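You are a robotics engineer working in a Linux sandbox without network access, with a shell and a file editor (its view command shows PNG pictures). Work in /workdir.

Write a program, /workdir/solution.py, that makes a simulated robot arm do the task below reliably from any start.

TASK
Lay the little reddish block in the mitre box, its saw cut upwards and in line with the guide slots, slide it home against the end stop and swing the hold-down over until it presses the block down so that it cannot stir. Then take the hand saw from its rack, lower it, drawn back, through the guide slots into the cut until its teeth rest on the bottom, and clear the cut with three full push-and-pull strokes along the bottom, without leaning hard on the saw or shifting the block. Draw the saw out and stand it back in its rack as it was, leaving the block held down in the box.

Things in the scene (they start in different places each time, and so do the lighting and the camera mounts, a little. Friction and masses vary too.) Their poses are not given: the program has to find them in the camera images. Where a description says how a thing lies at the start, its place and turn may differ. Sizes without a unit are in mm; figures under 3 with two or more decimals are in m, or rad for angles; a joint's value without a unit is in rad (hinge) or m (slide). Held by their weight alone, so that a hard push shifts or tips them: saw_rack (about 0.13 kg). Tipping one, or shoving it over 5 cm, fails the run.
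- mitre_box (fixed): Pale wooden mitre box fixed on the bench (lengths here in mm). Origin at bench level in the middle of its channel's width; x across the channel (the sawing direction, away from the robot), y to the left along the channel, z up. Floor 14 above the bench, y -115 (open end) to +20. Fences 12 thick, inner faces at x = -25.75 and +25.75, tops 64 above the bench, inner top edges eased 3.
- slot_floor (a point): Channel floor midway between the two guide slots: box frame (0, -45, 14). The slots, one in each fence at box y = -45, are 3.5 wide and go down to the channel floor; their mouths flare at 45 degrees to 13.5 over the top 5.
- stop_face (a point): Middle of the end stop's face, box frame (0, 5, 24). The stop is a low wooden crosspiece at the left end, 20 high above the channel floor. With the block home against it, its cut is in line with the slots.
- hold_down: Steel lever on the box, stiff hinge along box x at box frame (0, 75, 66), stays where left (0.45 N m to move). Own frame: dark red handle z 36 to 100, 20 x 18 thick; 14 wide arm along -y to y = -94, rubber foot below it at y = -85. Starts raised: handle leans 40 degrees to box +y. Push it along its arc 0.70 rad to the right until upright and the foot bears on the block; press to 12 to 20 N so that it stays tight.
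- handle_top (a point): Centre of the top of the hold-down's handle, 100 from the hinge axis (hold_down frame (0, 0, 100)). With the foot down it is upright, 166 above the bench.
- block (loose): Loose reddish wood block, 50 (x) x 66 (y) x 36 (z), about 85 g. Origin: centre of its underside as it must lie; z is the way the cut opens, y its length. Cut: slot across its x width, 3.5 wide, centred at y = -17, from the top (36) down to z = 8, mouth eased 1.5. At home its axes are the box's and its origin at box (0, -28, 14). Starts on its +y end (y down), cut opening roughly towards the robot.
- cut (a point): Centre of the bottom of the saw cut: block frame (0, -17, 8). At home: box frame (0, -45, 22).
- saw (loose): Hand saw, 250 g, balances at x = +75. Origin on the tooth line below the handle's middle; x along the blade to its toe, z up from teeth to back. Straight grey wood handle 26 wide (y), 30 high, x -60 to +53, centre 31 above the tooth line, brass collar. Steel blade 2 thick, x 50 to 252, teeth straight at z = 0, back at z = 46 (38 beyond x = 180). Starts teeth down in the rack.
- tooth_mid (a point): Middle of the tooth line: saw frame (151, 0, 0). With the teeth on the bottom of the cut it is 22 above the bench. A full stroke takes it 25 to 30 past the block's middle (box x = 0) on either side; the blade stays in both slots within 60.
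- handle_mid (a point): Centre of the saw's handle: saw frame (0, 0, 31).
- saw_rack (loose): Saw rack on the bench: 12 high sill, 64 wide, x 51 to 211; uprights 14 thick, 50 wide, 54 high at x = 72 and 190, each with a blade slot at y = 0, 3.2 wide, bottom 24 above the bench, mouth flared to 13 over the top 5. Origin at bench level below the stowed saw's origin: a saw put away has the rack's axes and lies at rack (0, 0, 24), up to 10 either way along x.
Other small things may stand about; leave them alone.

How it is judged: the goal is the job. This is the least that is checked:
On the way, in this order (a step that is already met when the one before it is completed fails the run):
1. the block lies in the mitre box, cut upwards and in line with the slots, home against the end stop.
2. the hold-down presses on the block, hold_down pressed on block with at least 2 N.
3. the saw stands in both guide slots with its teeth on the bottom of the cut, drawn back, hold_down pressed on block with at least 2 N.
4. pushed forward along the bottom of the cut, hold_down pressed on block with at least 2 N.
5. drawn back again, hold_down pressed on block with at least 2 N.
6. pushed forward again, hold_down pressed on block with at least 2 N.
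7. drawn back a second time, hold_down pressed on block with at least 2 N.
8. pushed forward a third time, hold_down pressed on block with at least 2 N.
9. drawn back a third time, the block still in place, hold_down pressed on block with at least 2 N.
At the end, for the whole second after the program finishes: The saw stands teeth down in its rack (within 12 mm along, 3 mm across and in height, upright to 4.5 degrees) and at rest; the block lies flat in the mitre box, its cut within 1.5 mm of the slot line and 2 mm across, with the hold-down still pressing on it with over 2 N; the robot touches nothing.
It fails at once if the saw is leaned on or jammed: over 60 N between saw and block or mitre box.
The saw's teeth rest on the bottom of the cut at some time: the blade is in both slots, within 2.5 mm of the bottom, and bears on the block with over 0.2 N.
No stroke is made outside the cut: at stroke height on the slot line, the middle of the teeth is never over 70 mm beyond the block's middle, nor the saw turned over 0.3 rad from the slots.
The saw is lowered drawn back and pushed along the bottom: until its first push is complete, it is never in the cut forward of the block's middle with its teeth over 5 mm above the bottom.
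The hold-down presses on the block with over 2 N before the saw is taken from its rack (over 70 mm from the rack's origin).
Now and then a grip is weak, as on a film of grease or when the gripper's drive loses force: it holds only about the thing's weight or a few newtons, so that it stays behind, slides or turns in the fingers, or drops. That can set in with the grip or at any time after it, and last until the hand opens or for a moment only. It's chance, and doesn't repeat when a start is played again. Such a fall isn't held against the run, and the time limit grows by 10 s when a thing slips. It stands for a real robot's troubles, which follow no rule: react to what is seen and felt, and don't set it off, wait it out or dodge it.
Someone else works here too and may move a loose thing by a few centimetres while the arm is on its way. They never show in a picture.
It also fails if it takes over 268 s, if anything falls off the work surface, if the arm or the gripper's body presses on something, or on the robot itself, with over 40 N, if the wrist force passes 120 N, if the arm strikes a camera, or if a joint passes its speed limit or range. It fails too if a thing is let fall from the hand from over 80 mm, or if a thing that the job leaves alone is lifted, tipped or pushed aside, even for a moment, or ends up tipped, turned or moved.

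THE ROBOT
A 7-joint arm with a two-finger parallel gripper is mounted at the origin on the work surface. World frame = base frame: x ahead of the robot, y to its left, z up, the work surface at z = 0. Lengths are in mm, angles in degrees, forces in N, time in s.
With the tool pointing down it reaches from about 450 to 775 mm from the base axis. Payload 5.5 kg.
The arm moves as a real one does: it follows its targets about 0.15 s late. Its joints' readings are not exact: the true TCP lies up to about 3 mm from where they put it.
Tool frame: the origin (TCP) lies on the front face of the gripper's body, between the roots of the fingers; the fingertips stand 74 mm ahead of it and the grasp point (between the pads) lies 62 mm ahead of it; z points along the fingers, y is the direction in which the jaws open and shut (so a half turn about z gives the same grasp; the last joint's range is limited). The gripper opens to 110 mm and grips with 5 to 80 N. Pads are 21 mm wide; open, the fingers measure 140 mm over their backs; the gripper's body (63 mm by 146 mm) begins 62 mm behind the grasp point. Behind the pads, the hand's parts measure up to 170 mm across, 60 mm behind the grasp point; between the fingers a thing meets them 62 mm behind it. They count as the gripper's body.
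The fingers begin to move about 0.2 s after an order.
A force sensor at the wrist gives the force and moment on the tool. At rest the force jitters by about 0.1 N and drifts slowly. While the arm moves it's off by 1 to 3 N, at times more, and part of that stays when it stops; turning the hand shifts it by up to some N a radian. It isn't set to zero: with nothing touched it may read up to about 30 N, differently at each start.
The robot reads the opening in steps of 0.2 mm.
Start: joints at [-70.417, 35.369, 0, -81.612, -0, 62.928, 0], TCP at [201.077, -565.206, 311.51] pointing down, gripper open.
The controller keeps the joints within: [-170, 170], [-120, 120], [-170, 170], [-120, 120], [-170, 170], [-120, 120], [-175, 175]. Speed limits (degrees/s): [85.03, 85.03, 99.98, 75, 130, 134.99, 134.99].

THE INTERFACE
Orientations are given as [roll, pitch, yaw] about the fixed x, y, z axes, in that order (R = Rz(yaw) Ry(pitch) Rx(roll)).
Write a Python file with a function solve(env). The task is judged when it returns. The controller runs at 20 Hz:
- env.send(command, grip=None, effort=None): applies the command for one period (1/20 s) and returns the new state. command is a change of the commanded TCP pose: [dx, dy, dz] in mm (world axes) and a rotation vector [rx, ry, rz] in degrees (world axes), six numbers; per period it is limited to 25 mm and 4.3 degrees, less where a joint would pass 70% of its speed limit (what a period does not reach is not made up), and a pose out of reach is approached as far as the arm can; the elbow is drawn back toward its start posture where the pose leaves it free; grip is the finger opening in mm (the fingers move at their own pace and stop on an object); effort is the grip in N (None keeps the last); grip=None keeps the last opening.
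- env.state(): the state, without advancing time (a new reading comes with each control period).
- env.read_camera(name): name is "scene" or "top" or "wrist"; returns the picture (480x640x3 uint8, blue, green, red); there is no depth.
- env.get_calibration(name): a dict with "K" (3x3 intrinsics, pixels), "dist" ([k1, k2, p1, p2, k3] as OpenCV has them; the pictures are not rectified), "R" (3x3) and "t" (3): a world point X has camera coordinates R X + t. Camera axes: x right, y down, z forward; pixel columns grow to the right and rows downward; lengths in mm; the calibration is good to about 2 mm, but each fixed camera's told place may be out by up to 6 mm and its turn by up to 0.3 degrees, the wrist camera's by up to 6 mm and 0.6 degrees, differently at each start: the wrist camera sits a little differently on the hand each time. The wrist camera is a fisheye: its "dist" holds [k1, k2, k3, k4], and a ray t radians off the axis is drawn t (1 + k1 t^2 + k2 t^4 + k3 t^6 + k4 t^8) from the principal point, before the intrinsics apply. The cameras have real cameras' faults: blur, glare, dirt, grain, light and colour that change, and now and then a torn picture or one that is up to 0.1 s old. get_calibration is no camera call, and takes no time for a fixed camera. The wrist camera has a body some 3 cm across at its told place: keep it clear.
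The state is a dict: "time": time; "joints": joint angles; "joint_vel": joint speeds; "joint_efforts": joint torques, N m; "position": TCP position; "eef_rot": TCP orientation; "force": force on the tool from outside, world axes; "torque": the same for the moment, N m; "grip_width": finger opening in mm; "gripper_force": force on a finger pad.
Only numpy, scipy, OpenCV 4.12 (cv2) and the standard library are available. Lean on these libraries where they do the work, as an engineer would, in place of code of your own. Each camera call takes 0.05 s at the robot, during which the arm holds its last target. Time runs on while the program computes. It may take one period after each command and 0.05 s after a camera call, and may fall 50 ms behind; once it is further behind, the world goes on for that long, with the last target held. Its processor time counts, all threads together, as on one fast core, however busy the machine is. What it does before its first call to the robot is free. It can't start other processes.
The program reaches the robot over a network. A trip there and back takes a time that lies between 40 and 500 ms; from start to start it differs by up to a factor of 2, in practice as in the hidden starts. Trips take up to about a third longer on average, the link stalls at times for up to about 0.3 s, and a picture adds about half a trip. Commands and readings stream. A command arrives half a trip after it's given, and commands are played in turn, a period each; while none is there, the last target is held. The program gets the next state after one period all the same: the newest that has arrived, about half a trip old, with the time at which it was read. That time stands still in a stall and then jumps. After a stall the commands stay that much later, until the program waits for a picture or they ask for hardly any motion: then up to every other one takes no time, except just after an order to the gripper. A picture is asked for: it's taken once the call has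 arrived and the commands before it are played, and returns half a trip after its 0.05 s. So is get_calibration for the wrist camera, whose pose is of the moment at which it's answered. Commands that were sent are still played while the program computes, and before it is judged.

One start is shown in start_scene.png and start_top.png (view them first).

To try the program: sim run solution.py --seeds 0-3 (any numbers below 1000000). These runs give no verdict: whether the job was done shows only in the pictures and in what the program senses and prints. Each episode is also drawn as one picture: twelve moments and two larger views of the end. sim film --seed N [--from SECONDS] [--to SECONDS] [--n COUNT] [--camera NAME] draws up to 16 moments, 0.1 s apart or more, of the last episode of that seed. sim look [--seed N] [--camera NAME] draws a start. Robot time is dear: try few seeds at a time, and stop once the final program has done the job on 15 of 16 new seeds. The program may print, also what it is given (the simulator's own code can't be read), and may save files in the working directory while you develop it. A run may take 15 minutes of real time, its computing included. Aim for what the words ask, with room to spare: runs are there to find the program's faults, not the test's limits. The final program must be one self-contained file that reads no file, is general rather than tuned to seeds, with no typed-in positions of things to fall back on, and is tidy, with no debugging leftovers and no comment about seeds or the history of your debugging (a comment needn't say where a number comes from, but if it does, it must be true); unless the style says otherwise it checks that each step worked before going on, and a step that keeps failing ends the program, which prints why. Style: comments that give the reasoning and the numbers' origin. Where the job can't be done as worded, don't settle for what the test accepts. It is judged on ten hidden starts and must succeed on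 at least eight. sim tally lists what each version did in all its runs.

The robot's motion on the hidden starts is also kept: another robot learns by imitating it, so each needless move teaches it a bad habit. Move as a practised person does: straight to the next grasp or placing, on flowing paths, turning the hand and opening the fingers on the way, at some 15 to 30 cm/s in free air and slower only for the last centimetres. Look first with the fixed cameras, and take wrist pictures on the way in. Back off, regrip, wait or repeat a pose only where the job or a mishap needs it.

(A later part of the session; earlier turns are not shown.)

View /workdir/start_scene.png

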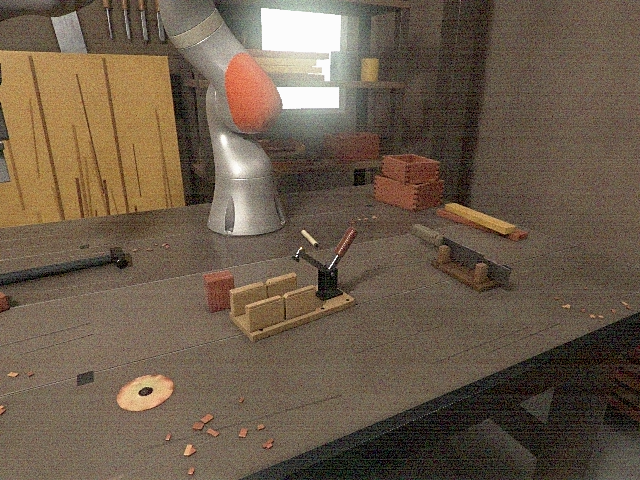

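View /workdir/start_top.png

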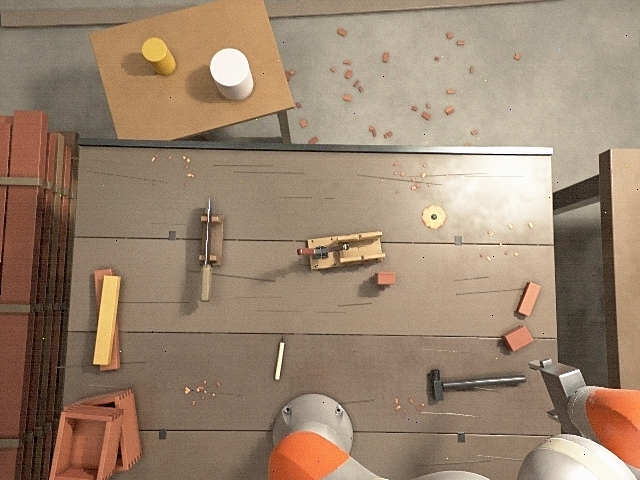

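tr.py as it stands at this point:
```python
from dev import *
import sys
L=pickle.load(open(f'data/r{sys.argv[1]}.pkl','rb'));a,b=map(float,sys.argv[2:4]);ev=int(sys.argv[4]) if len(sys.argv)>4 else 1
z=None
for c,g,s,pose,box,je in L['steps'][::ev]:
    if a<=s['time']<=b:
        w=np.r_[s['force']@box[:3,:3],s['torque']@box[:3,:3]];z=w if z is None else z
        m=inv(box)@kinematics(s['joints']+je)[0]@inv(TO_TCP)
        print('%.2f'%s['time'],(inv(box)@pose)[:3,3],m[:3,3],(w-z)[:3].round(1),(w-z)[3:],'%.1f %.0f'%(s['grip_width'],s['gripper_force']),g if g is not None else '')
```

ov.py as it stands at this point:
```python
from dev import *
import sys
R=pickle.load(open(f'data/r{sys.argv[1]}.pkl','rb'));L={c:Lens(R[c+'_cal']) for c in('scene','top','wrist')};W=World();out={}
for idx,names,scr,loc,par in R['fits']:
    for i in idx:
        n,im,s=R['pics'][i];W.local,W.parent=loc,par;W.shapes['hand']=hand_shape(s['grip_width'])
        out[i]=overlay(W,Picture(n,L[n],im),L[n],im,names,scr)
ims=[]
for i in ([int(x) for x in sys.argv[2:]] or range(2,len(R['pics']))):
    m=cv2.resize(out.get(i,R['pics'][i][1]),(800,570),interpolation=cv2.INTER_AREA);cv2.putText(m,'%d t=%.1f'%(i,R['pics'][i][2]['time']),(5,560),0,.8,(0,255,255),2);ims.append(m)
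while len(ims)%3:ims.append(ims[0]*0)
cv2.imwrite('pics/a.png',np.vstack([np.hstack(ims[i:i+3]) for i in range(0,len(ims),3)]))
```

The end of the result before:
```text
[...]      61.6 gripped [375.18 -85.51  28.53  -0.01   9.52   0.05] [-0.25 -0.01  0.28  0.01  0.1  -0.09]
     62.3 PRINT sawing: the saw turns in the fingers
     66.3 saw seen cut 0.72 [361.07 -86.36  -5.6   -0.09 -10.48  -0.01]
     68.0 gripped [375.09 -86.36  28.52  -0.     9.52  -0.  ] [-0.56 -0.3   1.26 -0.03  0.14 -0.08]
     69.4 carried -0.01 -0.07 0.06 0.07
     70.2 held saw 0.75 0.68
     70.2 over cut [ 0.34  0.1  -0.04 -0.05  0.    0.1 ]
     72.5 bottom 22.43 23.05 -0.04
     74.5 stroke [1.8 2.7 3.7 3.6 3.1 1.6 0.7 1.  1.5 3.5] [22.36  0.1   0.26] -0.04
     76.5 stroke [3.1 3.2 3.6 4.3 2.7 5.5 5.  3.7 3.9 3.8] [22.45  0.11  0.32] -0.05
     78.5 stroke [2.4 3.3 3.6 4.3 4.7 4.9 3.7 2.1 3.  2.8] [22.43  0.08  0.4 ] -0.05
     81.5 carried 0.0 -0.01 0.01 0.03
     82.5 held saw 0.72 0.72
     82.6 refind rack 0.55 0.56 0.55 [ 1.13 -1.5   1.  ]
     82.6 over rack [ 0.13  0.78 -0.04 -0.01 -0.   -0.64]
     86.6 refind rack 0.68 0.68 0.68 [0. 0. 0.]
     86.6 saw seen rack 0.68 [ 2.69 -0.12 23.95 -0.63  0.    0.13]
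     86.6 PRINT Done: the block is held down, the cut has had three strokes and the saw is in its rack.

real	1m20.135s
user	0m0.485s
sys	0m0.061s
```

```bash
cd /workdir; for s in 4 8 10 20; do cp data/r$s.pkl keep/f$s.pkl; done; cat > mv.py <<'E'
import pickle,cv2,numpy as np,sys
ims=[]
for a in sys.argv[1:]:
    f,idx=a.split(':');R=pickle.load(open(f,'rb'))
    for i in eval(idx):
        m=R['pics'][i][1].copy();cv2.putText(m,'%s %d t=%.1f'%(f[5:-4],i,R['pics'][i][2]['time']),(5,470),0,.7,(0,255,255),2);ims.append(m)
while len(ims)%3:ims.append(ims[0]*0)
cv2.imwrite('pics/a.png',np.vstack([np.hstack(ims[i:i+3]) for i in range(0,len(ims),3)]))
E
python3 -c "
import pickle
for s in (4,8,20):print([(i,p[0][0],round(p[2]['time'],1)) for i,p in enumerate(pickle.load(open(f'keep/f{s}.pkl','rb'))['pics'])])"
python3 mv.py keep/f4.pkl:3,4,6,-2,-1 keep/f8.pkl:4,5,6,7 keep/f20.pkl:8,10,12; python3 tr.py 10 37 38.6 3
```

View /workdir/pics/a.png

```text
[(0, 's', 0.5), (1, 't', 1.0), (2, 'w', 5.0), (3, 'w', 9.6), (4, 's', 9.9), (5, 'w', 11.7), (6, 's', 12.0), (7, 'w', 16.9), (8, 'w', 21.2), (9, 's', 21.5), (10, 't', 21.8), (11, 'w', 24.9), (12, 'w', 26.9), (13, 'w', 29.5), (14, 'w', 34.2), (15, 's', 34.5), (16, 't', 34.8), (17, 'w', 38.0), (18, 'w', 40.0), (19, 'w', 42.5), (20, 'w', 46.8), (21, 'w', 49.0), (22, 'w', 55.6), (23, 'w', 62.0), (24, 'w', 67.1), (25, 'w', 68.5), (26, 's', 68.8), (27, 't', 69.2), (28, 'w', 70.4), (29, 's', 70.9), (30, 't', 71.2), (31, 'w', 72.4), (32, 's', 72.7), (33, 't', 73.0)]
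[(0, 's', 0.5), (1, 't', 1.0), (2, 'w', 4.4), (3, 'w', 15.0), (4, 's', 15.4), (5, 't', 15.8), (6, 'w', 19.0), (7, 'w', 21.2), (8, 'w', 24.8)]
[(0, 's', 0.6), (1, 't', 1.1), (2, 'w', 4.7), (3, 's', 5.1), (4, 't', 5.5), (5, 'w', 13.8), (6, 'w', 16.0), (7, 'w', 22.5), (8, 'w', 29.0), (9, 'w', 34.0), (10, 's', 34.6), (11, 'w', 39.3), (12, 'w', 48.0), (13, 'w', 53.6), (14, 's', 54.0), (15, 'w', 55.1), (16, 'w', 59.7), (17, 'w', 66.3), (18, 'w', 70.2), (19, 'w', 82.5), (20, 'w', 86.4)]
37.04 [-160.38  -42.94   28.6 ] [-160.4   -43.     28.65] [0. 0. 0.] [0. 0. 0.] 25.7 80 
37.20 [-160.38  -42.94   29.42] [-160.42  -42.96   28.63] [-0.2 -0.1  0.3] [-0.01  0.01 -0.  ] 25.7 80 
37.36 [-160.38  -42.94   33.87] [-160.43  -43.     28.65] [ 0.4 -0.1 -1.5] [-0.03 -0.02 -0.  ] 25.7 80 
37.50 [-160.38  -42.94   41.13] [-160.52  -43.01   29.39] [ 0.8 -0.6 -4.7] [-0.09  0.27 -0.  ] 25.7 80 
37.65 [-160.38  -42.95   51.65] [-160.63  -42.99   33.09] [ 0.5 -0.5 -5.2] [-0.12  0.3  -0.  ] 25.7 80 
37.79 [-160.37  -42.96   73.17] [-160.61  -43.01   39.3 ] [-0.2 -0.2 -5. ] [-0.18  0.29 -0.03] 25.7 80 
37.95 [-160.11  -43.25   98.25] [-160.63  -43.01   49.97] [ 0.5  0.5 -6.2] [-0.15  0.33 -0.  ] 25.7 80 
38.11 [-159.27  -44.16  113.56] [-160.53  -43.01   70.43] [-0.3  0.5 -4.2] [0.14 0.21 0.25] 25.7 80 
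38.25 [-158.61  -44.88  119.95] [-160.15  -43.21   92.52] [ 0.3  0.2 -3.3] [0.15 0.14 0.23] 25.7 80 
38.38 [-158.5  -45.   121. ] [-159.42  -43.77  107.8 ] [ 0.5  0.5 -2.1] [ 0.14 -0.01  0.21] 25.7 80 
38.54 [-158.5  -45.   121. ] [-158.58  -44.57  117.45] [ 1.2  0.5 -3. ] [ 0.16 -0.17  0.23] 25.7 80
```

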